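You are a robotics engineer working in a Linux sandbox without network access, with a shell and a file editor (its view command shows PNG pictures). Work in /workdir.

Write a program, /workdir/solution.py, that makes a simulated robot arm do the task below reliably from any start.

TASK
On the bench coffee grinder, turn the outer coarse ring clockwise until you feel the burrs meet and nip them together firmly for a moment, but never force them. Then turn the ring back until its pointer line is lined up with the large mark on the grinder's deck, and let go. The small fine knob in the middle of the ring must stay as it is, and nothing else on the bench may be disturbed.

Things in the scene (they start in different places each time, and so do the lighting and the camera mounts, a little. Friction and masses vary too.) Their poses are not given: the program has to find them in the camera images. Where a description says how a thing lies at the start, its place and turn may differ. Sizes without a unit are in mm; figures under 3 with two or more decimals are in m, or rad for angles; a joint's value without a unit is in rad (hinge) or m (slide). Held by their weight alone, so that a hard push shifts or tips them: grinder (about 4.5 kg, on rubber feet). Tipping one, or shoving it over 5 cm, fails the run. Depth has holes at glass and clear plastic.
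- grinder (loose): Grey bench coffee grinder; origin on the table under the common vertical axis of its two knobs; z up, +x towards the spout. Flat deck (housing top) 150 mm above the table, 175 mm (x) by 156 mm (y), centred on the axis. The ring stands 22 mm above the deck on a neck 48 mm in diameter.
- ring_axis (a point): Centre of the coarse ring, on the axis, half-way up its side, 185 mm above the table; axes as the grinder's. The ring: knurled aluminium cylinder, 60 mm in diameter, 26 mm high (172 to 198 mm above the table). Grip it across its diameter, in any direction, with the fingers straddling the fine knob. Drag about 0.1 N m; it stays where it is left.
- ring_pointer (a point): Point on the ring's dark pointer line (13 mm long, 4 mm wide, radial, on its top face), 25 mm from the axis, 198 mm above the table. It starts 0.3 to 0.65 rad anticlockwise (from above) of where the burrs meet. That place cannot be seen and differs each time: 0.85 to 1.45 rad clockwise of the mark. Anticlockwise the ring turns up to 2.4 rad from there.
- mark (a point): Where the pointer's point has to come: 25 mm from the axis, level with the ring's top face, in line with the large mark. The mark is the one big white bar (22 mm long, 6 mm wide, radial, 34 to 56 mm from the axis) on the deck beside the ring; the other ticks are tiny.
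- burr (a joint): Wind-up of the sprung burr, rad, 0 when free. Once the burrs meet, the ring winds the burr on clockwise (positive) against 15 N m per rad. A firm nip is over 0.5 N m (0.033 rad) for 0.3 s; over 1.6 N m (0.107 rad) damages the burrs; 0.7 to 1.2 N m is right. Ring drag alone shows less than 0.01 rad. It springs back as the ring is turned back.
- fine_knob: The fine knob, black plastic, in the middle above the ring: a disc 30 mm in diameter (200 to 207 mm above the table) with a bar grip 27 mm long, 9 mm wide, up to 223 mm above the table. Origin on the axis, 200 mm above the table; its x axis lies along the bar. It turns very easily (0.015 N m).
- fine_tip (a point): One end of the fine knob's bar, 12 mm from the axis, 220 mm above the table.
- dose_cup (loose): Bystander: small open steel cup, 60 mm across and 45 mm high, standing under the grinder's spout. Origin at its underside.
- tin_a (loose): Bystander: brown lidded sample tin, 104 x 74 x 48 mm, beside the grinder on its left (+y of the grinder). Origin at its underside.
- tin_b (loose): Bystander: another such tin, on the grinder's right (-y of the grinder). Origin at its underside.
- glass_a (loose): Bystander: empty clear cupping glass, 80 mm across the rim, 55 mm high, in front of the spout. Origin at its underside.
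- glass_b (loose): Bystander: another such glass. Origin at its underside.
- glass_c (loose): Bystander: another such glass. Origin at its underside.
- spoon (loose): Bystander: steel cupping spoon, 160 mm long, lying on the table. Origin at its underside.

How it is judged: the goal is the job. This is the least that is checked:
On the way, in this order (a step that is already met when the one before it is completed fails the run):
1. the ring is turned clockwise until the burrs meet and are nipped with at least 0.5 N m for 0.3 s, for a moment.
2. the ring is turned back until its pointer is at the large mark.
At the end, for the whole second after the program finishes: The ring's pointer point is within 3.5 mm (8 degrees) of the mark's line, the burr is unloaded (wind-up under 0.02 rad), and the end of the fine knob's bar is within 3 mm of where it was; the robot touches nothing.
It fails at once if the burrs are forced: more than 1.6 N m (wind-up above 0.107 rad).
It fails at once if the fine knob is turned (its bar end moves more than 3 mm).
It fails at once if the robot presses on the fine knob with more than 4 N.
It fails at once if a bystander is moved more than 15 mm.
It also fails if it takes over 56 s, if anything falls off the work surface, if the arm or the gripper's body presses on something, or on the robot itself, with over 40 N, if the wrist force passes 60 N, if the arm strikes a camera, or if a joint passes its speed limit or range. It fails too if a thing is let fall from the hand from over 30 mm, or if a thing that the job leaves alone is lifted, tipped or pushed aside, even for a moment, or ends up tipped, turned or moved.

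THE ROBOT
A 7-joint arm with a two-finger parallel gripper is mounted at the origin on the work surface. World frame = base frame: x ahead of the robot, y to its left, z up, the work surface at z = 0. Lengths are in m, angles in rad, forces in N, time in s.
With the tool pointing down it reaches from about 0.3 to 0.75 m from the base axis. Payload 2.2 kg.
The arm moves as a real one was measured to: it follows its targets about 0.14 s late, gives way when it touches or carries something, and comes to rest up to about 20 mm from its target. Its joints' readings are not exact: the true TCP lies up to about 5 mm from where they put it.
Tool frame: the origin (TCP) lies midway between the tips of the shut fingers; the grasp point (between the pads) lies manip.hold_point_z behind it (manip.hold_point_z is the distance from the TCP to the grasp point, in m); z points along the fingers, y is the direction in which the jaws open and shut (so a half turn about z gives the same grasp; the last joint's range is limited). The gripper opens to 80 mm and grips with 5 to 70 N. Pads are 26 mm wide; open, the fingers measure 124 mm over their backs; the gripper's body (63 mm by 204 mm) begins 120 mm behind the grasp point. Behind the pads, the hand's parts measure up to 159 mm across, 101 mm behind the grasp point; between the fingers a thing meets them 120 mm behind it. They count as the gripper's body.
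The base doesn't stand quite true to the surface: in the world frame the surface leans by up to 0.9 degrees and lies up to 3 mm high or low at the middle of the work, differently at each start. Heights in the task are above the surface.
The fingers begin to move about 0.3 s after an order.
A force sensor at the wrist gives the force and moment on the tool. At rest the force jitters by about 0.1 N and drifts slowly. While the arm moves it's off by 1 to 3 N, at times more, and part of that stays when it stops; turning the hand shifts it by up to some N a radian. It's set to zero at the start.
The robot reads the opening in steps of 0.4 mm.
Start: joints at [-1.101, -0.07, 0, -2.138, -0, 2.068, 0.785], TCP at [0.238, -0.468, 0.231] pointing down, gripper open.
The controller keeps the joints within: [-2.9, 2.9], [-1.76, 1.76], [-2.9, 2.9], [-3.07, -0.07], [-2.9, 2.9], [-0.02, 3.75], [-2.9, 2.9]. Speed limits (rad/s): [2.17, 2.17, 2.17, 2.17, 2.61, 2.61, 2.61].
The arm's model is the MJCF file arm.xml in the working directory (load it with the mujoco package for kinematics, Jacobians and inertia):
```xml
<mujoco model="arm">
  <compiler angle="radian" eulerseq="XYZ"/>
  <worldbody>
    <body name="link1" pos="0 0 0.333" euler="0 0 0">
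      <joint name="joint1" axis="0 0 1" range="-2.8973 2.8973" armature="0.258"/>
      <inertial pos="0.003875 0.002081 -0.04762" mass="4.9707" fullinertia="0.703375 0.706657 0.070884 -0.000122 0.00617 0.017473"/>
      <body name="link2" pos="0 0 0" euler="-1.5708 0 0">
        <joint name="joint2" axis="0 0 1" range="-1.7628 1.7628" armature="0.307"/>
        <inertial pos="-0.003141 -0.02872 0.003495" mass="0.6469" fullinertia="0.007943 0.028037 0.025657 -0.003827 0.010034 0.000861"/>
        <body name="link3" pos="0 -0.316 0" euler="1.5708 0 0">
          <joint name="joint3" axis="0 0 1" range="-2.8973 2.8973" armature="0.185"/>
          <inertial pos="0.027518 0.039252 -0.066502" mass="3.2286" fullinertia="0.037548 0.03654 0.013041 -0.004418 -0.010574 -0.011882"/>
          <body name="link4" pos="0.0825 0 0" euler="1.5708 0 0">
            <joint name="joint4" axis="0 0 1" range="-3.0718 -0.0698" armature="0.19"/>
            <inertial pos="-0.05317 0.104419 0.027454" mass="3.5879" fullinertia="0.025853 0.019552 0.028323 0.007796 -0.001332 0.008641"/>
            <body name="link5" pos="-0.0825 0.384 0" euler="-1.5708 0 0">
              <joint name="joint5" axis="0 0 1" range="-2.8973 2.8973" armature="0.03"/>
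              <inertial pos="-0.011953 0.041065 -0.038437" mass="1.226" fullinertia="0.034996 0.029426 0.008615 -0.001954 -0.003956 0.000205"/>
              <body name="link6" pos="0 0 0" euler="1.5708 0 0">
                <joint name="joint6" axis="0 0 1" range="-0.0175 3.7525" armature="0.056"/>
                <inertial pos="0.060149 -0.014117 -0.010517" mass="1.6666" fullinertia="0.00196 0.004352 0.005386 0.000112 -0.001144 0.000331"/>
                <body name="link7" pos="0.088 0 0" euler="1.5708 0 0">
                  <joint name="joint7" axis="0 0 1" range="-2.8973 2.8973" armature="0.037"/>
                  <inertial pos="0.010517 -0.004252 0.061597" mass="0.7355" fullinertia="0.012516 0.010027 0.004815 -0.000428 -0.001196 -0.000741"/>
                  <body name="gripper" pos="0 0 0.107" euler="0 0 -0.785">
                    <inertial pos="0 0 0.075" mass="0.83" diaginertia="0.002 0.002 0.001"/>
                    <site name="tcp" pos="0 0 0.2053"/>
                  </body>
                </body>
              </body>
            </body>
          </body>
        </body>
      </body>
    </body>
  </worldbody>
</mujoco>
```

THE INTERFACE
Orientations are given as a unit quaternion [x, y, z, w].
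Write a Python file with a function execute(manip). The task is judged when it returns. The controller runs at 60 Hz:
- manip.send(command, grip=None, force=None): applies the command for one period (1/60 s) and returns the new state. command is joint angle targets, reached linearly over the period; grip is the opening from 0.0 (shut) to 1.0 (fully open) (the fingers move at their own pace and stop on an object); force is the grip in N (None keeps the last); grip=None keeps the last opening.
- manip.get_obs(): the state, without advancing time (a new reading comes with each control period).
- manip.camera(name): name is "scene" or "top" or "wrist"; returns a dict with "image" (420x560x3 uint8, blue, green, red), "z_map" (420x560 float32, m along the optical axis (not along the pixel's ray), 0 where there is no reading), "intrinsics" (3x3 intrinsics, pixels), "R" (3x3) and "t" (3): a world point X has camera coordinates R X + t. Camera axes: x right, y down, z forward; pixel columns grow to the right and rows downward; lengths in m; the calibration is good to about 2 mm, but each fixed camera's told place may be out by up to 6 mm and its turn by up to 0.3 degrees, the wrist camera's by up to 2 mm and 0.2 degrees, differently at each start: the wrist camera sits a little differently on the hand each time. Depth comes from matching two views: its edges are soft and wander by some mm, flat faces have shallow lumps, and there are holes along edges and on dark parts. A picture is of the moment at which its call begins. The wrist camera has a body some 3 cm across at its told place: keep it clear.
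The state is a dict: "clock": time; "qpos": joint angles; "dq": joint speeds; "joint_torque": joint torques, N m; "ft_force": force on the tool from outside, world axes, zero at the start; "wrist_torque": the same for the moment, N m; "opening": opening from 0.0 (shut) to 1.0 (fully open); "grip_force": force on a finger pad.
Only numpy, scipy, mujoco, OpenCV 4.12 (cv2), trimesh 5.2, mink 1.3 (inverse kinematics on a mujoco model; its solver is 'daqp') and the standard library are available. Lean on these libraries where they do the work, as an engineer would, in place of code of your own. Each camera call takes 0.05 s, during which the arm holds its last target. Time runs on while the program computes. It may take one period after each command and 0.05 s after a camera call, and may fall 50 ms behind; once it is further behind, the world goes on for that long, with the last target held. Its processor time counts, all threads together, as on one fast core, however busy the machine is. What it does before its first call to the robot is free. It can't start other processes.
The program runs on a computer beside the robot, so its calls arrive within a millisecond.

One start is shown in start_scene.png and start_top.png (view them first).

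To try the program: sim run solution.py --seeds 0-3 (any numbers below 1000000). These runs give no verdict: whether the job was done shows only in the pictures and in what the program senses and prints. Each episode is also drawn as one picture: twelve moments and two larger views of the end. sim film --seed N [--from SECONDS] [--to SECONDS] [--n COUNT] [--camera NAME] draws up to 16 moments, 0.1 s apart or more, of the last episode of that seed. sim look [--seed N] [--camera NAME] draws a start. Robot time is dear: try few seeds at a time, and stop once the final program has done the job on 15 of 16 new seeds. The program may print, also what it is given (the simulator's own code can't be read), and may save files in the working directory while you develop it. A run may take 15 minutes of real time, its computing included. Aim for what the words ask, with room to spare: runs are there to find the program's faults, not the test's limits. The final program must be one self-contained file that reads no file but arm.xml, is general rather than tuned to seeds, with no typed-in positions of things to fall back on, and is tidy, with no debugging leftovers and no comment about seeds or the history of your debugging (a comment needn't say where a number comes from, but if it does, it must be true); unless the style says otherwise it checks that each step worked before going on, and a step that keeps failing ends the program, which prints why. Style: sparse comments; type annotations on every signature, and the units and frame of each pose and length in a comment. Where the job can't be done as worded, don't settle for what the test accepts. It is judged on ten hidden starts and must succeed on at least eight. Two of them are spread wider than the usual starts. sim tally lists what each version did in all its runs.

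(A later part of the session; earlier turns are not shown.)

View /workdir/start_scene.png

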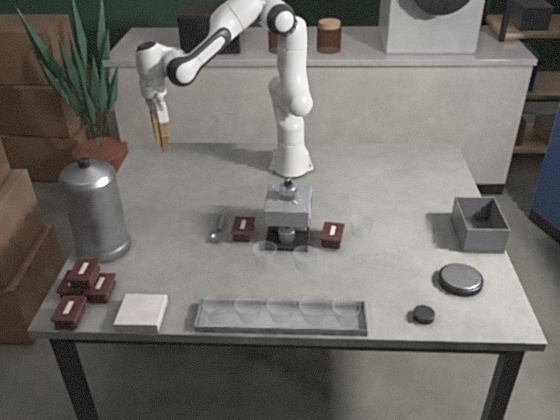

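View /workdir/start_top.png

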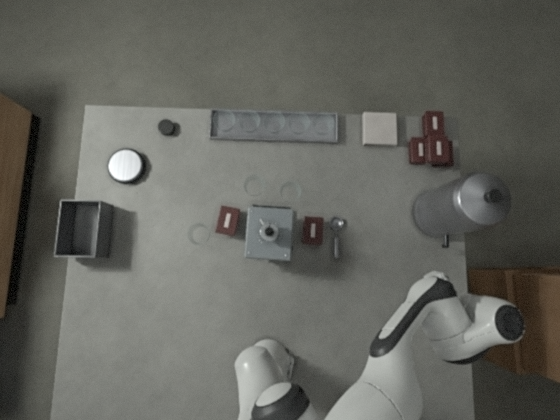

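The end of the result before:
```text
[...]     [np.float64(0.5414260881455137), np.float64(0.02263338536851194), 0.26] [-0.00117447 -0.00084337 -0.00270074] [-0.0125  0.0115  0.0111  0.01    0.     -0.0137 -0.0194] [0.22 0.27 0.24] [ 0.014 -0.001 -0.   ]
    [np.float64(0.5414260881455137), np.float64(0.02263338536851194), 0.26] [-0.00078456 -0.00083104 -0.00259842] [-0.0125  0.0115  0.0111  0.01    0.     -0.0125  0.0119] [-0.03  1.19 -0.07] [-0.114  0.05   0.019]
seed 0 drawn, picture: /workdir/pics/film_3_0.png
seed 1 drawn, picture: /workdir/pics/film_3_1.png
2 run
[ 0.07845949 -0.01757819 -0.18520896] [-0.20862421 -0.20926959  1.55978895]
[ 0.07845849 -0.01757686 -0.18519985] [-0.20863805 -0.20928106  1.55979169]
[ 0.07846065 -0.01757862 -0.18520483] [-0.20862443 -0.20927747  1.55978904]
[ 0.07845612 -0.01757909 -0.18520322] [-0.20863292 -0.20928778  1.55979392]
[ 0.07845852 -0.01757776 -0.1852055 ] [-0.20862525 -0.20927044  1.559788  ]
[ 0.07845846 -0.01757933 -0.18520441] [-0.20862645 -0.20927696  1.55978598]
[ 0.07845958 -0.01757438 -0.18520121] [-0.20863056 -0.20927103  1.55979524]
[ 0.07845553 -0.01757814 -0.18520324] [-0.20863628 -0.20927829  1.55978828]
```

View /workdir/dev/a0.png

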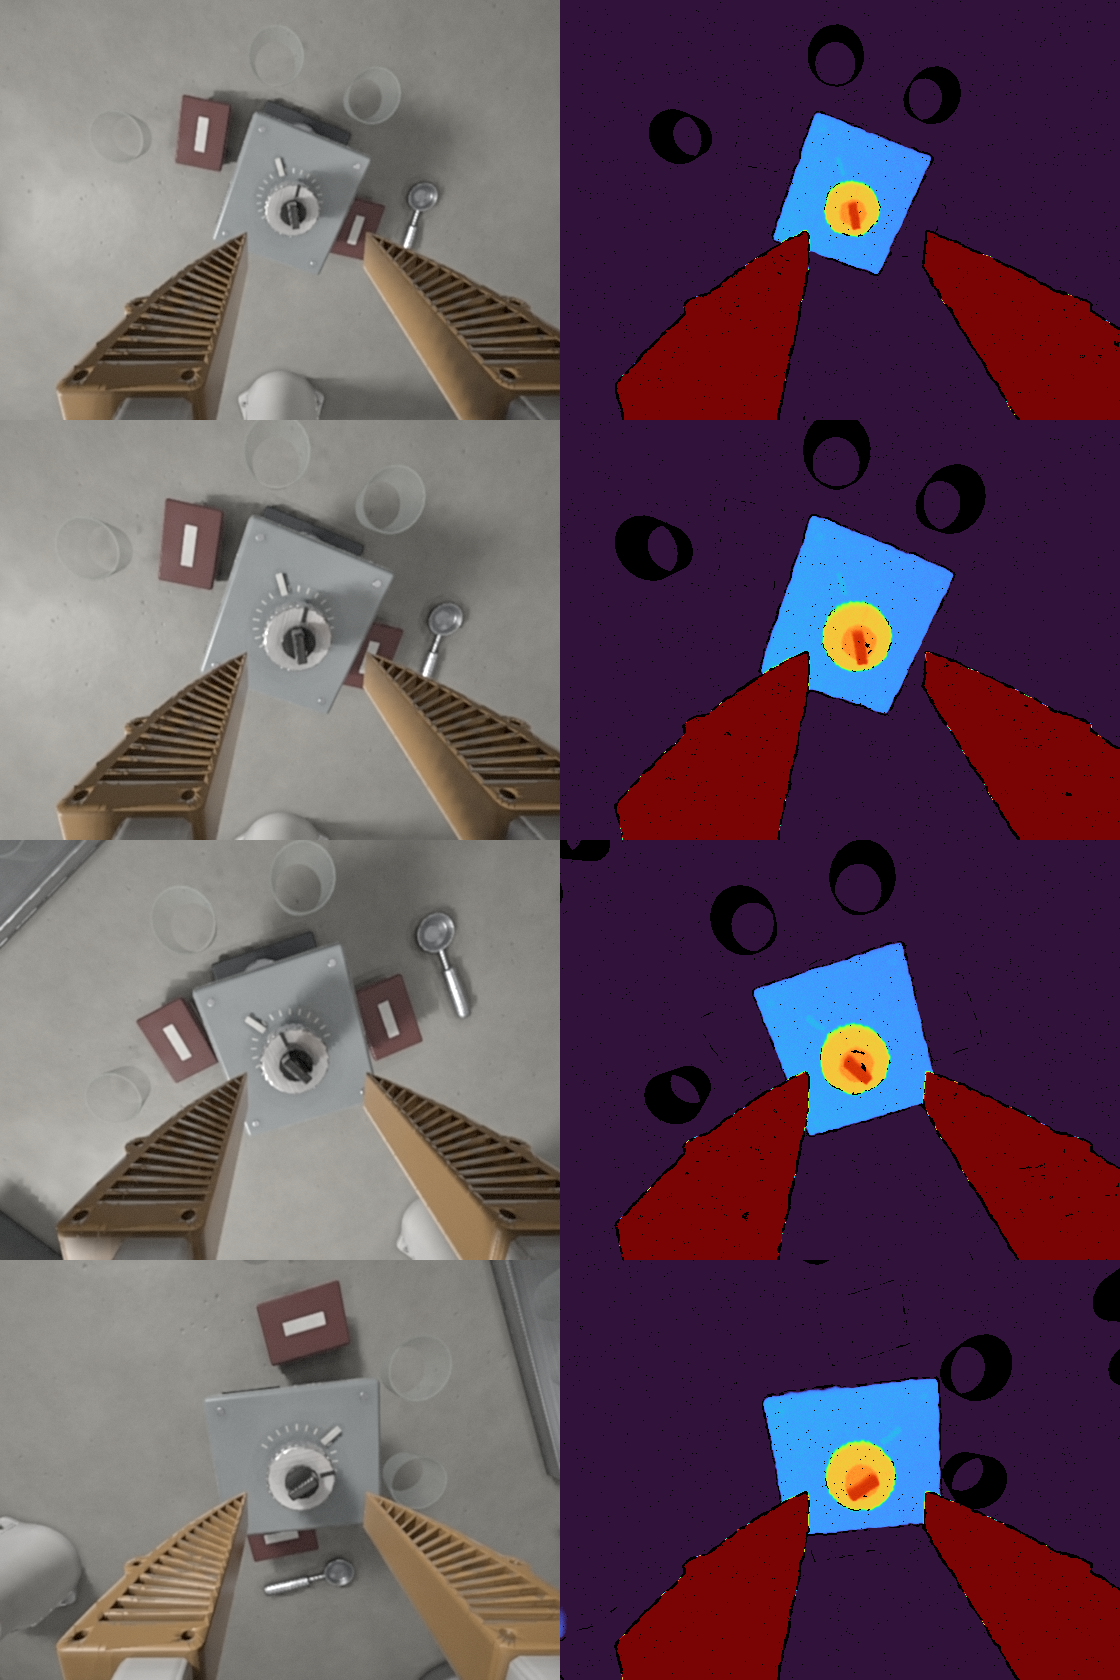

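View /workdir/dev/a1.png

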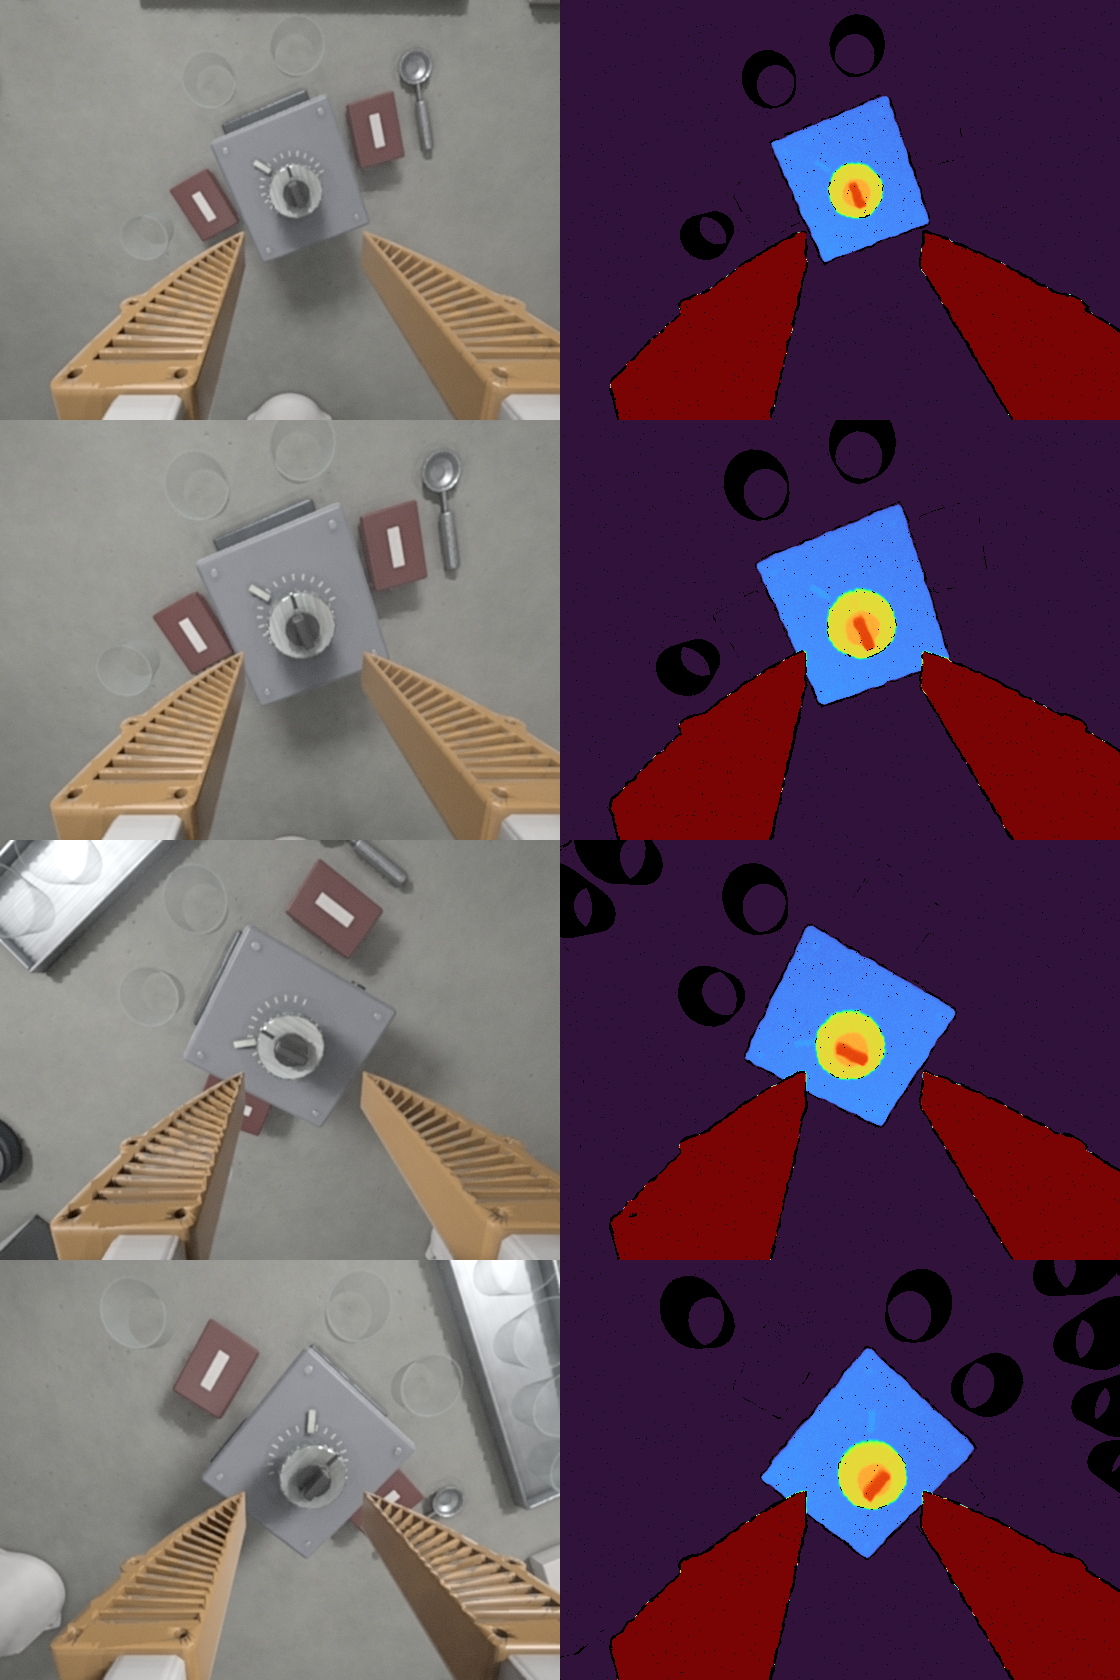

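```bash
cd /workdir; cat > dev/v2.py <<'E'
import pickle,numpy as np,glob
try:
    import matplotlib; print('mpl')
except Exception as e: print(e)
top,out,log=pickle.load(open(sorted(glob.glob('dev/e1_*.pkl'))[0],'rb'))
np.set_printoptions(precision=4,suppress=True,linewidth=200)
for o in log[::12]: print(round(o['clock'],2),o['cmd'][[1,3,5,6]],o['qpos']-o['cmd'],o['wrist_torque'][2].round(3),o['joint_torque'][6].round(3))
E
python dev/v2.py
```

```text
No module named 'matplotlib'
0.07 [-0.0687 -2.1378  2.0678  0.785 ] [-0.  0.  0. -0.  0.  0.  0.] 0.007 -0.04
0.27 [-0.0722 -2.1235  2.05    0.785 ] [-0.      0.0036  0.     -0.0144  0.      0.0178  0.    ] 0.008 -0.103
0.47 [-0.086  -2.0683  1.9815  0.7849] [-0.0002  0.0173  0.     -0.0553  0.      0.0715  0.0001] -0.007 -0.045
0.67 [-0.1041 -1.9952  1.8907  0.7848] [-0.0005  0.0296  0.     -0.0625  0.      0.0874  0.0002] 0.011 -0.083
0.87 [-0.1163 -1.9465  1.8301  0.7847] [-0.0006  0.0213  0.     -0.0386  0.      0.0593  0.0003] -0.003 -0.046
1.07 [-0.1186 -1.9373  1.8187  0.7847] [-0.0007  0.0081  0.     -0.0113  0.      0.0241  0.0003] -0.002 -0.022
1.27 [-0.1186 -1.9373  1.8187  0.7847] [-0.0007  0.007   0.     -0.0075  0.      0.0184  0.0003] -0.012 -0.118
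1.47 [-0.1186 -1.9373  1.8187  0.7847] [-0.0007  0.007   0.     -0.0075  0.      0.0179  0.0003] -0.013 -0.09
1.67 [-0.1186 -1.9373  1.8187  0.7847] [-0.0007  0.007   0.     -0.0075  0.      0.0178  0.0003] 0.0 -0.106
1.87 [-0.1186 -1.9373  1.8187  0.7847] [-0.0007  0.007   0.     -0.0075  0.      0.0178  0.0003] 0.001 -0.093
2.12 [-0.1186 -1.9373  1.8187  0.7847] [-0.0007  0.007   0.     -0.0075  0.      0.0178  0.0003] 0.004 -0.126
2.32 [-0.1193 -1.938   1.8187  0.7846] [-0.0068  0.0077  0.0001 -0.0068  0.      0.0178  0.0004] 0.0 -0.163
2.52 [-0.1228 -1.9418  1.819   0.7841] [-0.0297  0.0113  0.0012 -0.003   0.      0.0172  0.0009] -0.009 -0.18
2.72 [-0.1306 -1.95    1.8195  0.783 ] [-0.0573  0.019   0.003   0.0052  0.      0.0156  0.002 ] -0.01 -0.135
2.92 [-0.1425 -1.9628  1.8202  0.7814] [-0.083   0.031   0.0055  0.018  -0.      0.0129  0.0036] -0.006 -0.038
3.12 [-0.158  -1.9792  1.8212  0.7793] [-0.1025  0.0458  0.0079  0.0342  0.      0.009   0.0057] -0.012 -0.002
3.32 [-0.1754 -1.9978  1.8223  0.7769] [-0.1126  0.0554  0.01    0.0449  0.      0.0064  0.0081] -0.002 0.098
3.52 [-0.1932 -2.0167  1.8235  0.7744] [-0.1117  0.0574  0.0113  0.0474  0.      0.0052  0.0106] 0.015 0.062
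3.72 [-0.2095 -2.034   1.8245  0.7722] [-0.1005  0.0552  0.0118  0.0456  0.      0.0042  0.0128] 0.01 0.05
3.92 [-0.2228 -2.0481  1.8253  0.7704] [-0.081   0.0508  0.0119  0.0412  0.      0.0033  0.0146] 0.018 -0.071
4.12 [-0.2319 -2.0579  1.8259  0.7691] [-0.0567  0.0451  0.0119  0.0355  0.      0.0027  0.0159] 0.017 -0.117
4.32 [-0.2368 -2.0631  1.8262  0.7684] [-0.0325  0.0392  0.0119  0.0295  0.      0.0024  0.0166] 0.023 -0.336
4.52 [-0.2382 -2.0646  1.8263  0.7683] [-0.0151  0.0349  0.0119  0.025   0.      0.0023  0.0167] 0.012 -0.388
4.72 [-0.2383 -2.0646  1.8263  0.7682] [-0.0112  0.0336  0.0119  0.0233  0.      0.0023  0.0142] 0.013 -0.364
4.92 [-0.2383 -2.0646  1.8263  0.7682] [-0.0112  0.0336  0.0119  0.0232  0.      0.0023  0.0131] 0.015 -0.363
5.12 [-0.2383 -2.0646  1.8263  0.7682] [-0.0112  0.0336  0.0119  0.0232  0.      0.0023  0.013 ] 0.01 -0.351
5.32 [-0.2383 -2.0646  1.8263  0.7682] [-0.0112  0.0335  0.0119  0.0231  0.      0.0023  0.013 ] 0.012 -0.386
5.52 [-0.2383 -2.0646  1.8263  0.7682] [-0.0112  0.0336  0.0119  0.0232  0.      0.0023  0.013 ] 0.012 -0.322
5.77 [-0.2379 -2.0666  1.8287  0.7682] [-0.0112  0.0332  0.0119  0.0251  0.     -0.      0.013 ] 0.01 -0.364
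5.97 [-0.2329 -2.0926  1.8597  0.7682] [-0.0112  0.0282  0.0119  0.0456  0.     -0.0308  0.0129] 0.005 -0.407
6.17 [-0.223  -2.1446  1.9216  0.7682] [-0.0112  0.0183  0.0119  0.0634  0.     -0.0607  0.0129] 0.008 -0.476
6.37 [-0.2136 -2.1939  1.9802  0.7682] [-0.0112  0.009   0.0119  0.0506  0.     -0.0554  0.0129] 0.013 -0.344
6.57 [-0.2097 -2.2145  2.0047  0.7682] [-0.0112  0.0065  0.0119  0.0212  0.     -0.0294  0.0129] 0.018 -0.414
6.77 [-0.2096 -2.2152  2.0057  0.7682] [-0.0112  0.0067  0.0119  0.0063  0.     -0.0149  0.0129] 0.018 -0.471
6.97 [-0.2096 -2.2152  2.0057  0.7682] [-0.0112  0.0067  0.0119  0.0062  0.     -0.0138  0.0129] 0.007 -0.309
7.17 [-0.2096 -2.2152  2.0057  0.7682] [-0.0112  0.0067  0.0119  0.0062  0.     -0.0137  0.0129] 0.004 -0.385
7.37 [-0.2096 -2.2152  2.0057  0.7682] [-0.0112  0.0067  0.0119  0.0062  0.     -0.0137  0.0129] 0.007 -0.462
7.57 [-0.2096 -2.2152  2.0057  0.7682] [-0.0112  0.0067  0.0119  0.0062  0.     -0.0137  0.0129] -0.003 -0.373
7.82 [-0.2096 -2.2152  2.0057  0.7695] [-0.0112  0.0067  0.0119  0.0062  0.     -0.0137  0.0116] 0.005 -0.374
8.02 [-0.2096 -2.2152  2.0057  0.7898] [-0.0112  0.0068  0.0119  0.0062  0.     -0.0137 -0.0087] 0.012 -0.024
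8.22 [-0.2096 -2.2152  2.0057  0.847 ] [-0.0112  0.0067  0.0106  0.0062  0.     -0.0136 -0.0535] 0.019 0.445
8.42 [-0.2096 -2.2152  2.0057  0.942 ] [-0.0112  0.0067  0.0101  0.0062  0.     -0.0136 -0.0837] 0.001 0.471
8.62 [-0.2096 -2.2152  2.0057  1.0638] [-0.0112  0.0067  0.0101  0.0062  0.     -0.0136 -0.1027] 0.017 0.404
8.82 [-0.2096 -2.2152  2.0057  1.1941] [-0.0112  0.0067  0.0101  0.0062  0.     -0.0136 -0.109 ] 0.024 0.327
9.02 [-0.2096 -2.2152  2.0057  1.3126] [-0.0112  0.0067  0.0101  0.0062  0.     -0.0136 -0.1014] 0.014 0.311
9.22 [-0.2096 -2.2152  2.0057  1.4018] [-0.0112  0.0067  0.0101  0.0062  0.     -0.0136 -0.0817] 0.008 0.27
9.42 [-0.2096 -2.2152  2.0057  1.4523] [-0.0112  0.0067  0.0101  0.0062  0.     -0.0136 -0.0555] 0.0 0.334
9.62 [-0.2096 -2.2152  2.0057  1.4678] [-0.0112  0.0067  0.0101  0.0062  0.     -0.0136 -0.0316] -0.009 0.328
9.82 [-0.2096 -2.2152  2.0057  1.4682] [-0.0112  0.0067  0.0101  0.0062  0.     -0.0136 -0.0212] -0.004 0.333
10.02 [-0.2096 -2.2152  2.0057  1.4682] [-0.0112  0.0067  0.0101  0.0062  0.     -0.0136 -0.0196] 0.006 0.394
10.22 [-0.2096 -2.2152  2.0057  1.4682] [-0.0112  0.0067  0.0101  0.0062  0.     -0.0136 -0.0194] 0.013 0.353
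10.42 [-0.2096 -2.2152  2.0057  1.4682] [-0.0112  0.0067  0.0101  0.0062  0.     -0.0136 -0.0193] -0.005 0.392
10.62 [-0.2096 -2.2152  2.0057  1.4682] [-0.0112  0.0067  0.0101  0.0062  0.     -0.0136 -0.0193] 0.01 0.379
10.87 [-0.2096 -2.2152  2.0057  1.4672] [-0.0112  0.0067  0.0101  0.0062  0.     -0.0136 -0.0183] -0.003 0.419
11.07 [-0.2096 -2.2152  2.0057  1.4503] [-0.0112  0.0067  0.0101  0.0062  0.     -0.0136 -0.0014] -0.001 0.007
11.27 [-0.2096 -2.2152  2.0057  1.3984] [-0.0112  0.0067  0.0101  0.0062  0.     -0.0136  0.0419] -0.023 -0.428
11.47 [-0.2096 -2.2152  2.0057  1.3024] [-0.0112  0.0067  0.0101  0.0062  0.     -0.0136  0.0771] -0.006 -0.423
11.67 [-0.2096 -2.2152  2.0057  1.1613] [-0.0112  0.0067  0.0101  0.0062  0.     -0.0136  0.1088] -0.015 -0.313
11.87 [-0.2096 -2.2152  2.0057  0.9811] [-0.0112  0.0067  0.0101  0.0062  0.     -0.0136  0.1362] -0.007 -0.357
12.07 [-0.2096 -2.2152  2.0057  0.7725] [-0.0112  0.0067  0.0101  0.0062  0.     -0.0136  0.1561] -0.009 -0.459
12.27 [-0.2096 -2.2152  2.0057  0.5495] [-0.0112  0.0067  0.0101  0.0062  0.     -0.0136  0.1664] 0.016 -0.332
12.47 [-0.2096 -2.2152  2.0057  0.3279] [-0.0112  0.0067  0.0101  0.0062  0.     -0.0135  0.1659] 0.012 -0.357
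12.67 [-0.2096 -2.2152  2.0057  0.123 ] [-0.0112  0.0067  0.0101  0.0062  0.     -0.0132  0.1546] 0.018 -0.3
12.87 [-0.2096 -2.2152  2.0057 -0.0513] [-0.0112  0.0067  0.0101  0.0062  0.     -0.0129  0.1339] 0.02 -0.279
13.07 [-0.2096 -2.2152  2.0057 -0.1851] [-0.0112  0.0067  0.0101  0.0062  0.     -0.0127  0.1061] 0.006 -0.268
13.27 [-0.2096 -2.2152  2.0057 -0.2735] [-0.0112  0.0067  0.0101  0.0062  0.     -0.0126  0.0748] 0.032 -0.332
13.47 [-0.2096 -2.2152  2.0057 -0.3187] [-0.0112  0.0067  0.0101  0.0062  0.     -0.0125  0.045 ] 0.03 -0.354
13.67 [-0.2096 -2.2152  2.0057 -0.3314] [-0.0112  0.0067  0.0101  0.0062  0.     -0.0124  0.0225] 0.036 -0.331
13.87 [-0.2096 -2.2152  2.0057 -0.3318] [-0.0112  0.0067  0.0101  0.0062  0.     -0.0124  0.0135] 0.023 -0.445
14.07 [-0.2096 -2.2152  2.0057 -0.3318] [-0.0112  0.0067  0.0101  0.0062  0.     -0.0124  0.0122] 0.02 -0.286
14.27 [-0.2096 -2.2152  2.0057 -0.3318] [-0.0112  0.0067  0.0101  0.0062  0.     -0.0124  0.012 ] 0.008 -0.34
14.47 [-0.2096 -2.2152  2.0057 -0.3318] [-0.0112  0.0067  0.0101  0.0062 -0.     -0.0124  0.012 ] 0.013 -0.406
14.67 [-0.2096 -2.2152  2.0057 -0.3318] [-0.0112  0.0067  0.0101  0.0062  0.     -0.0124  0.0119] 0.02 -0.41
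```

```bash
cd /workdir; cat > dev/v3.py <<'E'
import pickle,numpy as np,cv2,glob,sys
from scipy.optimize import least_squares
np.set_printoptions(precision=4,suppress=True,linewidth=200)
tiles=[]
for k,f in enumerate(sorted(glob.glob('dev/e1_*.pkl'))):
  top,out,log=pickle.load(open(f,'rb'));row=[];row2=[]
  for c,o in out[1:]:
    z=c['z_map'];v,u=np.indices(z.shape);K=c['intrinsics']
    P=(np.stack([(u-K[0,2])/K[0,0]*z,(v-K[1,2])/K[1,1]*z,z],-1)-c['t'])@c['R']
    g=np.median(P[(P[...,2]>.185)&(P[...,2]<.23)&(z>0)],0)
    r=np.hypot(*(P[...,:2]-g[:2]).transpose(2,0,1))
    D=P[(r>.045)&(r<.075)&(abs(P[...,2]-.15)<.012)]
    for i in range(3):
        m=D.mean(0);n=np.linalg.svd(D-m,full_matrices=False)[2][2];n*=np.sign(n[2]);D=D[abs((D-m)@n)<.002]
    h=(P-m)@n
    M=((h>.040)&(h<.085)&(r<.042)&(z>0)).astype('u1')
    cs=max(cv2.findContours(M,cv2.RETR_EXTERNAL,cv2.CHAIN_APPROX_NONE)[0],key=len)[:,0]
    E=P[cs[:,1],cs[:,0]];E=E+np.outer(.048-(E-m)@n,n)
    s=least_squares(lambda a:np.hypot(*(E[:,:2]-a[:2]).T)-a[2],[g[0],g[1],.03],loss='soft_l1',f_scale=.0005)
    print(n,m[2].round(4),s.x,s.fun.std().round(4),np.median(h[(r>.02)&(r<.026)&(z>0)]).round(4))
    ctr=np.r_[s.x[:2],0];ctr[2]=m[2]-(ctr[:2]-m[:2])@n[:2]/n[2]
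    for hh,rw in((.048,row),(.001,row2)):
        a=np.linspace(.065,-.065,360);X,Y=np.meshgrid(a,a,indexing='ij')
        W=ctr+n*hh+np.stack([X,Y,-(X*n[0]+Y*n[1])],-1);C=(W@c['R'].T+c['t'])@K.T
        im=cv2.remap(c['image'],(C[...,0]/C[...,2]).astype('f4'),(C[...,1]/C[...,2]).astype('f4'),cv2.INTER_CUBIC)
        if hh>.01: cv2.circle(im,(180,180),83,(0,0,255))
        rw.append(im)
  tiles+=[np.hstack(row),np.hstack(row2)]
cv2.imwrite('dev/a.png',np.vstack(tiles))
E
python dev/v3.py
```

View /workdir/dev/a.png

```text
[ 0.0021 -0.0214  0.9998] 0.1527 [ 0.4855 -0.0066  0.0295] 0.0009 0.0478
[ 0.0027 -0.0212  0.9998] 0.1527 [ 0.4853 -0.0079  0.0297] 0.0009 0.0477
[ 0.0002 -0.0211  0.9998] 0.1526 [ 0.4847 -0.0074  0.0296] 0.0008 0.0476
[ 0.0061 -0.018   0.9998] 0.1529 [ 0.4872 -0.0076  0.0298] 0.0008 0.0477
[ 0.0148 -0.0095  0.9998] 0.1488 [0.553  0.0195 0.0291] 0.0008 0.0482
[ 0.0148 -0.0098  0.9998] 0.1488 [0.5536 0.0185 0.0294] 0.0008 0.0478
[ 0.0141 -0.0106  0.9998] 0.1488 [0.5536 0.0189 0.0295] 0.0007 0.0477
[ 0.0157 -0.0079  0.9998] 0.149 [0.5533 0.0186 0.0296] 0.0009 0.0476
```

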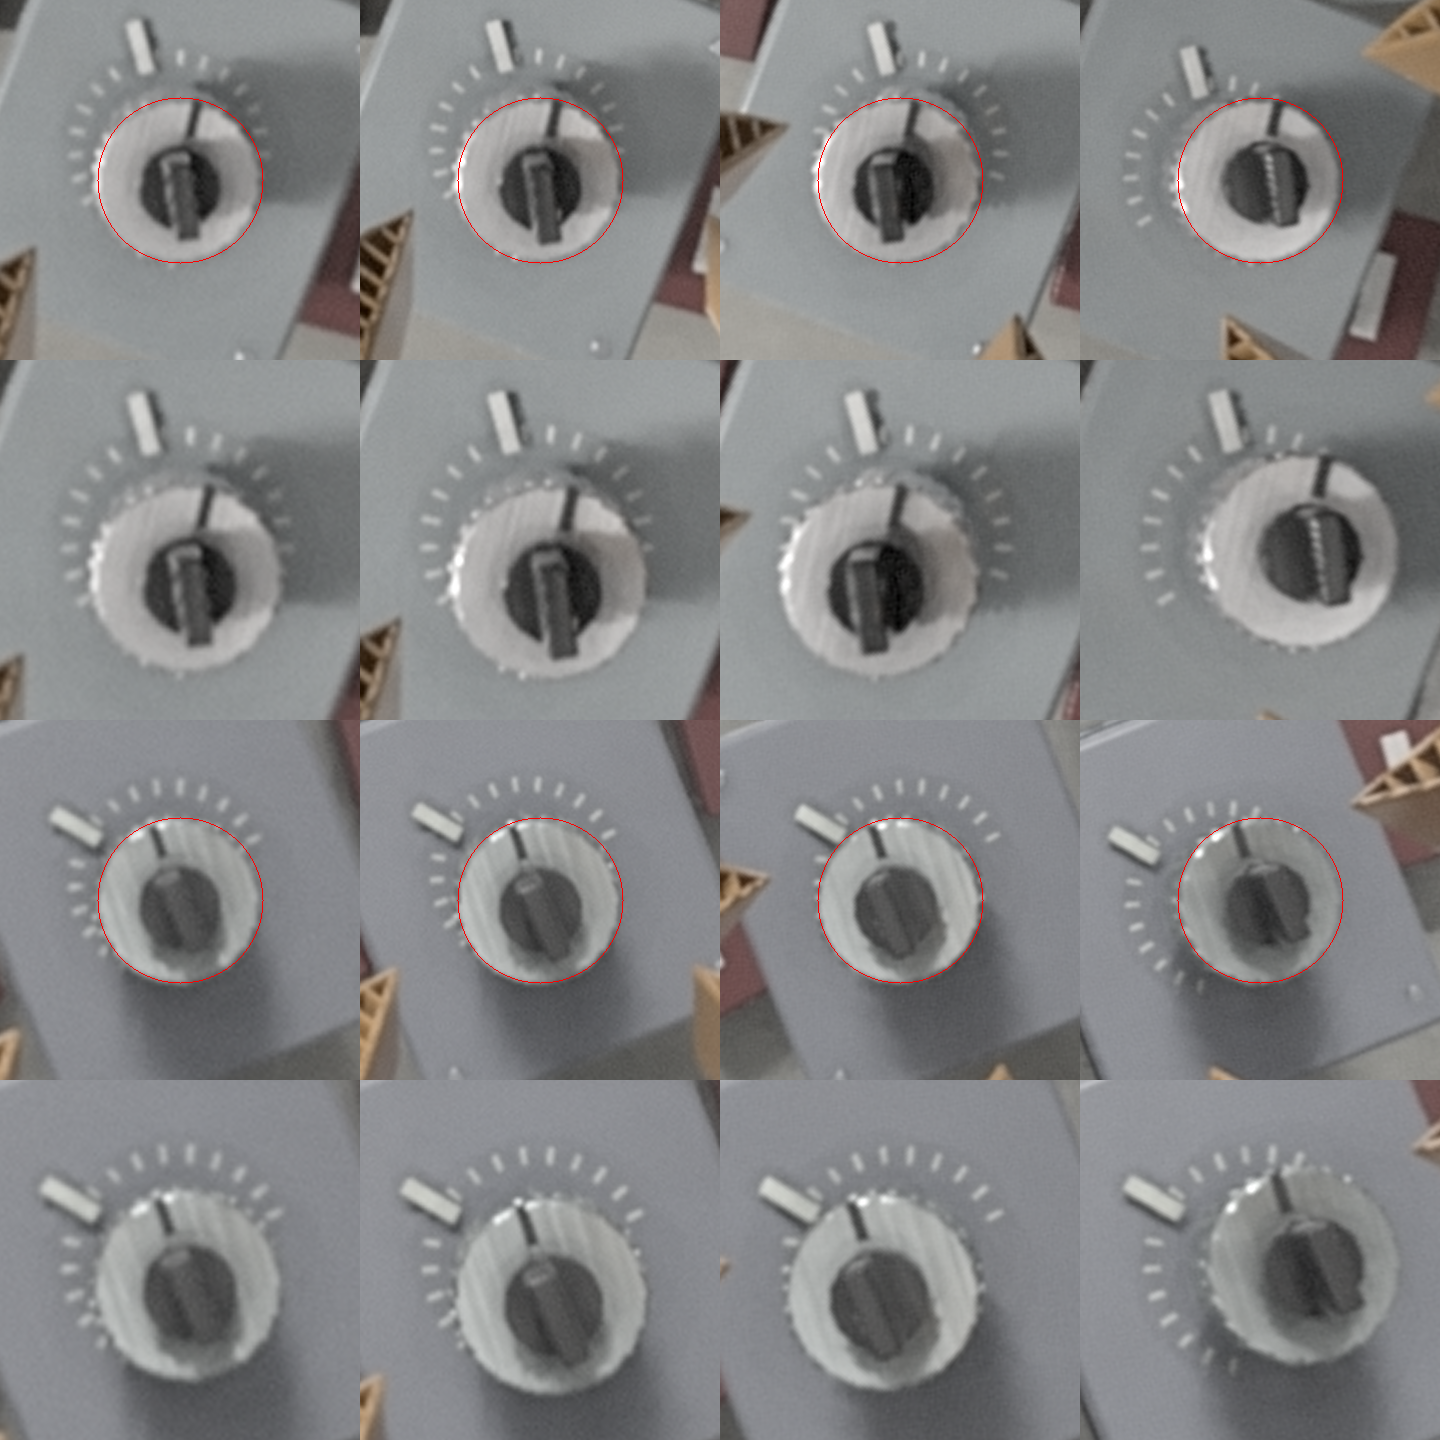

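```bash
cd /workdir; cat > solution.py <<'E'
"""Nip a coffee grinder's burrs with the coarse ring, then set the ring to the large mark.

Lengths are in m, angles in rad, times in s. Points are in the world (base) frame unless a
comment says otherwise. A bearing is an angle about world +z from +x, anticlockwise from above.
"""
from collections import deque
from dataclasses import dataclass
from typing import Any

import cv2
import mink
import mujoco
import numpy as np
from scipy.ndimage import gaussian_filter1d, map_coordinates
from scipy.optimize import least_squares
from scipy.spatial.transform import Rotation

DT = 1 / 60
UP = np.array([0.0, 0.0, 1.0])

DECK_HEIGHT = 0.150  # m above the table
DECK_SIDES = (0.156, 0.175)  # m
RING_RADIUS = 0.030  # m
RING_MIDDLE = 0.035  # m above the deck
RING_TOP = 0.048  # m above the deck
MARK_TOP = 0.002  # m above the deck
TRAVEL_HEIGHT = 0.170  # m, TCP above the deck
LOOK_HEIGHT = 0.110  # m, TCP above the deck
READY_HEIGHT = 0.064  # m, TCP above the deck, fingertips just over the ring
MAX_OPENING = 0.080  # m

LAG_STEPS = 8  # control periods by which the arm trails its targets
WRIST_LIMIT = 2.75  # rad, usable range of the last joint
GRIP_FORCE = 60.0  # N
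NIP_TARGET = 1.05  # N m at the wrist, ring drag included
NIP_FIRM = 0.85  # N m
NIP_ABORT = 1.35  # N m
NIP_TIME = 0.6  # s
NIP_SPEED = 0.15  # rad/s
NIP_GAIN = 0.25  # rad/s per N m
NIP_TRAVEL = 0.95  # rad clockwise within which the burrs must meet
ALIGNED = 0.02  # rad, aim while the ring is held
ACCEPTED = 0.06  # rad, pointer to mark after letting go
TIME_LIMIT = 56.0  # s


class StepFailed(Exception):
    """A step did not work; the message says why."""


@dataclass
class Dial:
    centre: np.ndarray  # m, world: where the ring's axis meets the deck
    normal: np.ndarray  # world: unit vector up the axis
    mark: float = 0.0  # rad, bearing
    pointer: float = 0.0  # rad, bearing

    def above(self, height: float) -> np.ndarray:
        """The point (m, world) on the axis, height m above the deck."""
        return self.centre + height * self.normal

    @property
    def error(self) -> float:
        """Anticlockwise turn (rad) that brings the pointer to the mark."""
        return wrap(self.mark - self.pointer)


def wrap(angle: Any) -> Any:
    return (angle + np.pi) % (2 * np.pi) - np.pi


def ease(duration: float) -> np.ndarray:
    """Minimum-jerk progress from 0 to 1, one value per control period."""
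    s = np.linspace(0, 1, max(2, round(duration / DT) + 1))[1:]
    return s**3 * (10 - 15 * s + 6 * s**2)


def lean(normal: np.ndarray) -> Rotation:
    """The least rotation that takes world +z to the normal."""
    return Rotation.align_vectors([normal], [UP])[0]


def point_cloud(frame: dict) -> np.ndarray:
    """One point per pixel (m, world); NaN where depth is missing."""
    z = np.where(frame["z_map"] > 0, frame["z_map"], np.nan)
    k = frame["intrinsics"]
    v, u = np.indices(z.shape)
    local = np.stack([(u - k[0, 2]) / k[0, 0] * z, (v - k[1, 2]) / k[1, 1] * z, z], axis=-1)
    return (local - frame["t"]) @ frame["R"]


def find_deck(frame: dict) -> np.ndarray | None:
    """Rough centre (m, world) of the deck-sized flat at deck height in a fixed camera."""
    cloud = point_cloud(frame)
    level = (abs(cloud[..., 2] - DECK_HEIGHT) < 0.022) & (np.linalg.norm(cloud, axis=-1) < 1.0)
    count, labels, stats, _ = cv2.connectedComponentsWithStats(level.astype(np.uint8))
    best, best_misfit = None, 0.05
    for label in range(1, count):
        if stats[label, cv2.CC_STAT_AREA] < 300:
            continue
        points = cloud[labels == label]
        middle, sides, _ = cv2.minAreaRect(points[:, :2].astype(np.float32))
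        misfit = np.abs(np.sort(sides) - DECK_SIDES).sum()
        if misfit < best_misfit:
            best, best_misfit = np.r_[middle, np.median(points[:, 2])], misfit
    return best


def fit_ring(frame: dict, guess: np.ndarray) -> Dial:
    """Fit the deck's plane and the ring's rim near the guessed centre (m, world)."""
    cloud = point_cloud(frame)
    reach = np.linalg.norm(cloud[..., :2] - guess[:2], axis=-1)
    deck = cloud[(reach > 0.040) & (reach < 0.080) & (abs(cloud[..., 2] - guess[2]) < 0.018)]
    if len(deck) < 1000:
        raise StepFailed("the deck is not in the wrist camera's view")
    flat = deck[abs(deck[:, 2] - np.median(deck[:, 2])) < 0.004]
    for _ in range(3):
        origin = flat.mean(axis=0)
        normal = np.linalg.eigh(np.cov(flat.T))[1][:, 0]
        normal *= np.sign(normal[2])
        flat = deck[abs((deck - origin) @ normal) < 0.0015]

    height = (cloud - origin) @ normal
    top = ((height > RING_TOP - 0.008) & (height < RING_TOP + 0.006) & (reach < 0.055))
    outlines = cv2.findContours(top.astype(np.uint8), cv2.RETR_EXTERNAL, cv2.CHAIN_APPROX_NONE)[0]
    if not outlines:
        raise StepFailed("no ring stands on the deck")
    u, v = max(outlines, key=cv2.contourArea)[:, 0].T
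    # Where the outline borders something taller, it is a finger's edge or the knob's.
    taller = cv2.dilate((height > RING_TOP + 0.006).astype(np.uint8), np.ones((11, 11), np.uint8))
    rim = (cloud[v, u] - np.outer(height[v, u], normal))[taller[v, u] == 0, :2]
    if len(rim) < 60:
        raise StepFailed("too little of the ring's rim is visible")
    fit = least_squares(lambda c: np.linalg.norm(rim - c[:2], axis=1) - c[2],
                        np.r_[rim.mean(axis=0), RING_RADIUS], loss="cauchy", f_scale=0.001)
    if abs(fit.x[2] - RING_RADIUS) > 0.003 or np.median(abs(fit.fun)) > 0.0015:
        raise StepFailed("the outline on the deck is not the ring's")
    z = origin[2] - (fit.x[:2] - origin[:2]) @ normal[:2] / normal[2]
    return Dial(np.r_[fit.x[:2], z], normal)


def find_bar(frame: dict, dial: Dial, height: float, radii: tuple[float, float], width: float,
             polarity: int, around: float, span: float) -> tuple[float, float]:
    """Bearing (rad) and contrast of the best radial bar within span of the bearing `around`.

    The bar lies `height` above the deck between the radii, is `width` wide (all m), and is
    bright for polarity +1, dark for -1.
    """
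    bearings = around + np.arange(-span, span, 0.005)
    tilt = lean(dial.normal)
    radial = tilt.apply(np.c_[np.cos(bearings), np.sin(bearings), np.zeros_like(bearings)])
    across = np.cross(dial.normal, radial)
    along = np.linspace(*radii, 9)[:, None, None] * radial + dial.above(height)
    offsets = width * np.array([-1.1, -0.3, 0.0, 0.3, 1.1])[:, None, None, None] * across
    pixels = ((along + offsets) @ frame["R"].T + frame["t"]) @ frame["intrinsics"].T
    depth = pixels[..., 2]
    where = [pixels[..., 1] / depth, pixels[..., 0] / depth]
    grey = cv2.cvtColor(frame["image"], cv2.COLOR_BGR2GRAY).astype(np.float32)
    shade = polarity * np.log(map_coordinates(grey, where, order=1, mode="nearest") + 5)
    seen = map_coordinates(frame["z_map"], where, order=0)
    hidden = ((seen > 0) & (seen < depth - 0.008))[1:4].any(axis=0)

    core = shade[1:4].mean(axis=0)
    ridge = np.where(hidden, 0, core - np.maximum(shade[0], shade[4]))
    contrast = gaussian_filter1d(np.percentile(ridge, 35, axis=0), 2)
    peak = contrast.argmax()
    near = abs(bearings - bearings[peak]) < width / radii[0]
    weights = np.clip(contrast - contrast[peak] / 2, 0, None) * near + 1e-12
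    return float(wrap(np.average(bearings, weights=weights))), float(contrast[peak])


def read_dial(frame: dict, guess: np.ndarray) -> Dial:
    """Locate the ring near the guessed centre (m, world) and read its mark and pointer."""
    dial = fit_ring(frame, guess)
    dial.mark, contrast = find_bar(frame, dial, MARK_TOP, (0.037, 0.054), 0.006, 1, 0.0, 3.4)
    if contrast < 0.08:
        raise StepFailed("the large mark is not visible")
    dial.pointer, contrast = find_bar(
        frame, dial, RING_TOP, (0.019, 0.028), 0.004, -1, dial.mark - 0.55, 1.2)
    if contrast < 0.15:
        raise StepFailed("the pointer line is not visible")
    return dial


class Arm:
    """Moves the downward-pointing tool, trimming out the joints' friction and sag."""

    def __init__(self, manip: Any) -> None:
        model = mujoco.MjModel.from_xml_path("arm.xml")
        self.plan = mink.Configuration(model)
        self.sensed = mink.Configuration(model)
        self.tool_task = mink.FrameTask("tcp", "site", position_cost=1.0, orientation_cost=0.5)
        self.elbow_task = mink.PostureTask(model, cost=np.array([0, 0, 0.03, 0, 0, 0, 0]))
        self.elbow_task.set_target(np.zeros(model.nq))
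        self.limits = [mink.ConfigurationLimit(model)]

        self.manip = manip
        self.state = manip.get_obs()
        self.goal = np.array(self.state["qpos"])
        self.trim = np.zeros(model.nq)
        self.past_goals = deque([self.goal] * LAG_STEPS, maxlen=LAG_STEPS)
        self.plan.update(self.goal)
        self.normal = UP  # world: the tool points against it

    def pose(self, joints: np.ndarray) -> tuple[np.ndarray, float]:
        """TCP position (m, world) and the bearing (rad, unwrapped) of the tool's x axis."""
        self.sensed.update(joints)
        pose = self.sensed.get_transform_frame_to_world("tcp", "site")
        x_axis = pose.rotation().as_matrix()[:, 0]
        rough = joints[0] + joints[2] + np.pi / 4 - joints[6]
        return pose.translation(), rough + wrap(np.arctan2(x_axis[1], x_axis[0]) - rough)

    def usable_yaw(self, wanted: float, clockwise: float = 0.0, anticlockwise: float = 0.0) -> float:
        """The tool bearing nearest the wanted one that leaves room for both turns (all rad)."""
        middle = self.pose(self.goal)[1] + self.goal[6]
        yaw = wrap(wanted - middle)
        return middle + np.clip(yaw, clockwise - WRIST_LIMIT, WRIST_LIMIT - anticlockwise)

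    def step(self, trimming: bool = False, grip: float | None = None) -> None:
        if trimming:
            error = self.past_goals[0] - self.state["qpos"]
            stuck = (abs(self.state["dq"]) < 0.003) & (abs(error) > 0.0008)
            rate = 2.5 * error + stuck * np.clip(8 * error, -0.03, 0.03)
            self.trim = np.clip(self.trim + rate * DT, -0.06, 0.06)
        self.past_goals.append(self.goal.copy())
        self.state = self.manip.send(self.goal + self.trim, grip, GRIP_FORCE)

    def wait(self, duration: float, grip: float | None = None) -> None:
        for _ in range(round(duration / DT)):
            self.step(grip=grip)

    def mean(self, key: str, duration: float = 0.2) -> np.ndarray:
        readings = []
        for _ in range(round(duration / DT)):
            self.step()
            readings.append(self.state[key])
        return np.mean(readings, axis=0)

    def move(self, position: np.ndarray, yaw: float, duration: float,
             force_limit: float = 15.0) -> None:
        """Take the TCP straight to position (m, world) and the tool to the bearing yaw (rad)."""
        start, start_yaw = self.pose(self.goal)
        start_force = np.array(self.state["ft_force"])
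        start_axis = -self.sensed.get_transform_frame_to_world(
            "tcp", "site").rotation().as_matrix()[:, 2]
        self.plan.update(self.goal)
        for s in ease(max(duration, abs(yaw - start_yaw) / 0.8)):
            turn = lean(start_axis + s * (self.normal - start_axis)) * Rotation.from_euler(
                "xz", [np.pi, start_yaw + s * (yaw - start_yaw)])
            self.tool_task.set_target(mink.SE3.from_rotation_and_translation(
                mink.SO3.from_matrix(turn.as_matrix()), start + s * (position - start)))
            speeds = mink.solve_ik(self.plan, [self.tool_task, self.elbow_task], DT, "daqp",
                                   damping=1e-6, limits=self.limits)
            self.plan.integrate_inplace(np.clip(speeds, -1.7, 1.7), DT)
            self.goal = self.plan.q.copy()
            self.step(trimming=True)
            if np.linalg.norm(self.state["ft_force"] - start_force) > force_limit:
                self.goal = np.array(self.state["qpos"])
                raise StepFailed("the hand touched something on its way")
        if np.linalg.norm(self.pose(self.goal)[0] - position) > 0.002:
            raise StepFailed("the place is out of the arm's reach")

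    def settle(self, tolerance: float) -> None:
        """Wait until the TCP rests within about tolerance (m) of its goal."""
        target = self.pose(self.goal)[0]
        for count in range(round(2.0 / DT)):
            self.step(trimming=True)
            miss = np.linalg.norm(self.pose(self.state["qpos"])[0] - target)
            if count > LAG_STEPS and miss < tolerance and abs(self.state["dq"]).max() < 0.01:
                return
        if miss > tolerance + 0.003:
            raise StepFailed(f"the arm stopped {miss * 1000:.0f} mm from its goal")

    def twist(self, angle: float, duration: float, torque_zero: float) -> None:
        """Turn the last joint so that the tool goes angle (rad) anticlockwise."""
        start = self.goal[6]
        end = start - angle
        if abs(end + self.trim[6]) > WRIST_LIMIT + 0.1:
            raise StepFailed("the wrist has no room left to turn")
        for s in ease(duration):
            self.goal[6] = start + s * (end - start)
            self.step()
            if abs(self.torque() - torque_zero) > NIP_ABORT:
                raise StepFailed("the ring resists being turned")
        self.wait(0.35)

    def torque(self) -> float:
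        """Anticlockwise moment on the tool about its own axis, N m."""
        return float(self.state["wrist_torque"] @ self.normal)


def locate_grinder(arm: Arm) -> np.ndarray:
    """Rough centre of the deck (m, world)."""
    for name in ("top", "scene") * 2:
        centre = find_deck(arm.manip.camera(name))
        if centre is not None:
            return centre
    raise StepFailed("neither fixed camera shows the grinder")


def look(arm: Arm, guess: np.ndarray) -> Dial:
    """Read the dial near the guessed centre (m, world) twice running with the same result."""
    previous, reason = None, "the dial's readings disagree"
    for _ in range(5):
        try:
            dial = read_dial(arm.manip.camera("wrist"), guess)
        except StepFailed as failure:
            reason = str(failure)
            continue
        if previous is not None and abs(wrap(dial.error - previous.error)) < 0.04:
            return Dial((dial.centre + previous.centre) / 2, dial.normal,
                        dial.mark + wrap(previous.mark - dial.mark) / 2,
                        dial.pointer + wrap(previous.pointer - dial.pointer) / 2)
        previous = dial
    raise StepFailed(reason)


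def survey(arm: Arm, centre: np.ndarray, yaw: float) -> Dial:
    """Read the dial from above the centre (m, world), first from the bearing yaw (rad)."""
    reason = ""
    for change in (0.0, 0.8, -0.8, 2.2):
        arm.move(centre + LOOK_HEIGHT * arm.normal, arm.usable_yaw(yaw + change), 1.0)
        arm.settle(0.004)
        try:
            return look(arm, centre)
        except StepFailed as failure:
            reason = str(failure)
    raise StepFailed(reason)


def grip_ring(arm: Arm, dial: Dial, clockwise: float, anticlockwise: float) -> float:
    """Grip the ring with room for both turns (rad); returns the unloaded torque reading (N m)."""
    arm.normal = dial.normal
    # With the tool's x axis on the pointer, the wrist camera sees it between the fingers.
    yaw = arm.usable_yaw(dial.pointer, clockwise, anticlockwise)
    arm.move(dial.above(READY_HEIGHT), yaw, 1.2)
    arm.settle(0.0015)
    ring = fit_ring(arm.manip.camera("wrist"), dial.centre)
    arm.move(ring.above(RING_MIDDLE - arm.manip.hold_point_z), yaw, 1.6, force_limit=7.0)
    arm.settle(0.0008)
    torque_zero = float(arm.mean("wrist_torque") @ arm.normal)
    arm.wait(0.6, grip=0.0)
    for _ in range(round(1.5 / DT)):
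        arm.step()
        if arm.state["grip_force"] > 0.8 * GRIP_FORCE:
            break
    arm.wait(0.2)
    gap = arm.state["opening"] * MAX_OPENING
    if abs(gap - 2 * RING_RADIUS) > 0.008 or arm.state["grip_force"] < GRIP_FORCE / 2:
        raise StepFailed(f"the fingers stopped {gap * 1000:.0f} mm apart without a firm grip")
    return torque_zero


def nip_burrs(arm: Arm, torque_zero: float) -> float:
    """Turn clockwise by feel, hold the nip, and unload it; returns the peak torque (N m)."""
    start, held, peak = arm.goal[6], 0.0, 0.0
    for count in range(round(10.0 / DT)):
        torque = arm.torque() - torque_zero
        peak = max(peak, torque)
        held = held + DT if torque > NIP_FIRM else 0.0
        if held >= NIP_TIME or torque > NIP_ABORT or arm.goal[6] - start > NIP_TRAVEL:
            break
        arm.goal[6] += DT * min(NIP_SPEED, count * DT, NIP_GAIN * (NIP_TARGET - torque))
        arm.step()
    if held < NIP_TIME:
        arm.goal[6] -= 0.02
        arm.twist(0.2, 0.5, torque_zero + peak / 2)
        raise StepFailed(f"no steady nip was felt (peak {peak:.2f} N m)")
    return peak


def align_pointer(arm: Arm, dial: Dial, turn: float, torque_zero: float) -> None:
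    """Turn the held ring by turn (rad, anticlockwise), then correct it by sight."""
    for _ in range(4):
        # The last joint must first cross its friction band if it has to change direction.
        slack = arm.goal[6] + arm.trim[6] - arm.state["qpos"][6]
        angle = turn + slack + np.sign(turn) * 0.015
        arm.twist(angle, 0.5 + 1.6 * abs(angle), torque_zero)
        try:
            turn = look(arm, dial.centre).error
        except StepFailed:
            return  # the fingers may hide the dial; it is read again after letting go
        if abs(turn) < ALIGNED:
            return


def let_go(arm: Arm) -> None:
    """Open the fingers and lift them clear of the fine knob."""
    arm.wait(0.5, grip=1.0)
    for _ in range(round(2.0 / DT)):
        if arm.state["opening"] > 0.97:
            break
        arm.step()
    else:
        raise StepFailed("the fingers did not open")
    position, yaw = arm.pose(arm.goal)
    arm.move(position + (LOOK_HEIGHT - RING_MIDDLE + arm.manip.hold_point_z) * arm.normal, yaw, 1.5)


def do_job(arm: Arm) -> None:
    centre = locate_grinder(arm)
    position, yaw = arm.pose(arm.goal)
    arm.move(np.r_[position[:2], centre[2] + TRAVEL_HEIGHT], yaw, 0.9)
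    yaw = float(np.arctan2(centre[1], centre[0]))
    arm.move(centre + TRAVEL_HEIGHT * UP, yaw, 2.5)
    dial = survey(arm, centre, yaw)
    print(f"pointer starts {dial.error:.2f} rad clockwise of the mark")

    torque_zero = grip_ring(arm, dial, NIP_TRAVEL, dial.error + 0.2)
    gripped_at = arm.state["qpos"][6]
    peak = nip_burrs(arm, torque_zero)
    wound = arm.state["qpos"][6] - gripped_at
    print(f"burrs nipped at {peak:.2f} N m after {wound:.2f} rad")

    turn = dial.error + wound
    while True:
        align_pointer(arm, dial, turn, torque_zero)
        let_go(arm)
        dial = survey(arm, dial.centre, dial.mark)
        turn = dial.error
        if abs(turn) < ACCEPTED:
            print(f"done: pointer {np.degrees(turn):.1f} degrees clockwise of the mark")
            return
        if arm.state["clock"] > TIME_LIMIT - 18.0:
            raise StepFailed(f"the pointer is still {np.degrees(turn):.0f} degrees off the mark")
        torque_zero = grip_ring(arm, dial, abs(turn) + 0.2, abs(turn) + 0.2)


def execute(manip: Any) -> None:
    arm = Arm(manip)
    try:
        do_job(arm)
    except StepFailed as failure:
        print(f"stopped: {failure}")
        arm.wait(1.0, grip=1.0)
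E
cat > dev/wrap.py <<'E'

_inner=execute
class _Spy:
    def __init__(s,m): s.m=m; s.hold_point_z=m.hold_point_z; s.log=[]; s.frames=[]
    def get_obs(s): return s.m.get_obs()
    def send(s,c,g=None,f=None):
        import sys
        o=s.m.send(c,g,f); fr=sys._getframe(1); names=[]
        while fr and len(names)<4: names.append(fr.f_code.co_name); fr=fr.f_back
        s.log.append(dict(o,cmd=np.array(c),goal=sys._getframe(1).f_locals['self'].goal.copy(),who='<'.join(names[1:]))); return o
    def camera(s,n):
        f=s.m.camera(n); s.frames.append((n,len(s.log),f)); return f
def execute(manip):
    import pickle
    s=_Spy(manip)
    try: _inner(s)
    finally:
        tag='%08x'%(__import__('zlib').crc32(s.frames[0][2]['t'].tobytes()))
        print('tag',tag)
        pickle.dump((s.log,s.frames),open('/workdir/dev/log_%s.pkl'%tag,'wb'))
E
cat > dev/t0.py <<'E'
import sys,pickle,glob,time;sys.path.insert(0,'.')
from solution import *
import solution
fb=solution.find_bar
def spy(*a):
    r=fb(*a);print('   bar',np.round(r,3),end='');return r
solution.find_bar=spy
for f in sorted(glob.glob('dev/e1_*.pkl')):
    top,out,log=pickle.load(open(f,'rb'));g=find_deck(top);print(g)
    for c,o in out[1:]:
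        t=time.time();d=read_dial(c,g);print(d.centre.round(4),round(d.error,3),time.time()-t)
d=pickle.load(open('dev/e0.pkl','rb'));print(find_deck(d['scene']))
E
python dev/t0.py
```

```text
[ 0.49056584 -0.00750779  0.15207415]
   bar [0.279 0.365]   bar [-0.269  0.697][ 0.4854 -0.0055  0.1527] 0.548 0.025989770889282227
   bar [0.274 0.35 ]   bar [-0.274  0.787][ 0.4852 -0.0068  0.1528] 0.548 0.024973630905151367
   bar [0.292 0.34 ]   bar [-0.249  0.679][ 0.4847 -0.0064  0.1528] 0.542 0.024810314178466797
   bar [0.268 0.411]   bar [-0.275  0.796][ 0.4869 -0.0068  0.1527] 0.543 0.02503824234008789
[0.54595923 0.02340385 0.14379187]
   bar [1.041 0.327]   bar [0.337 0.511][0.5524 0.02   0.1489] 0.705 0.022395610809326172
   bar [1.045 0.32 ]   bar [0.339 0.57 ][0.5528 0.019  0.149 ] 0.706 0.025969743728637695
   bar [1.046 0.355]   bar [0.338 0.613][0.553  0.0194 0.149 ] 0.707 0.024315357208251953
   bar [1.022 0.308]   bar [0.293 0.468][0.5525 0.019  0.149 ] 0.729 0.024664640426635742
None
```

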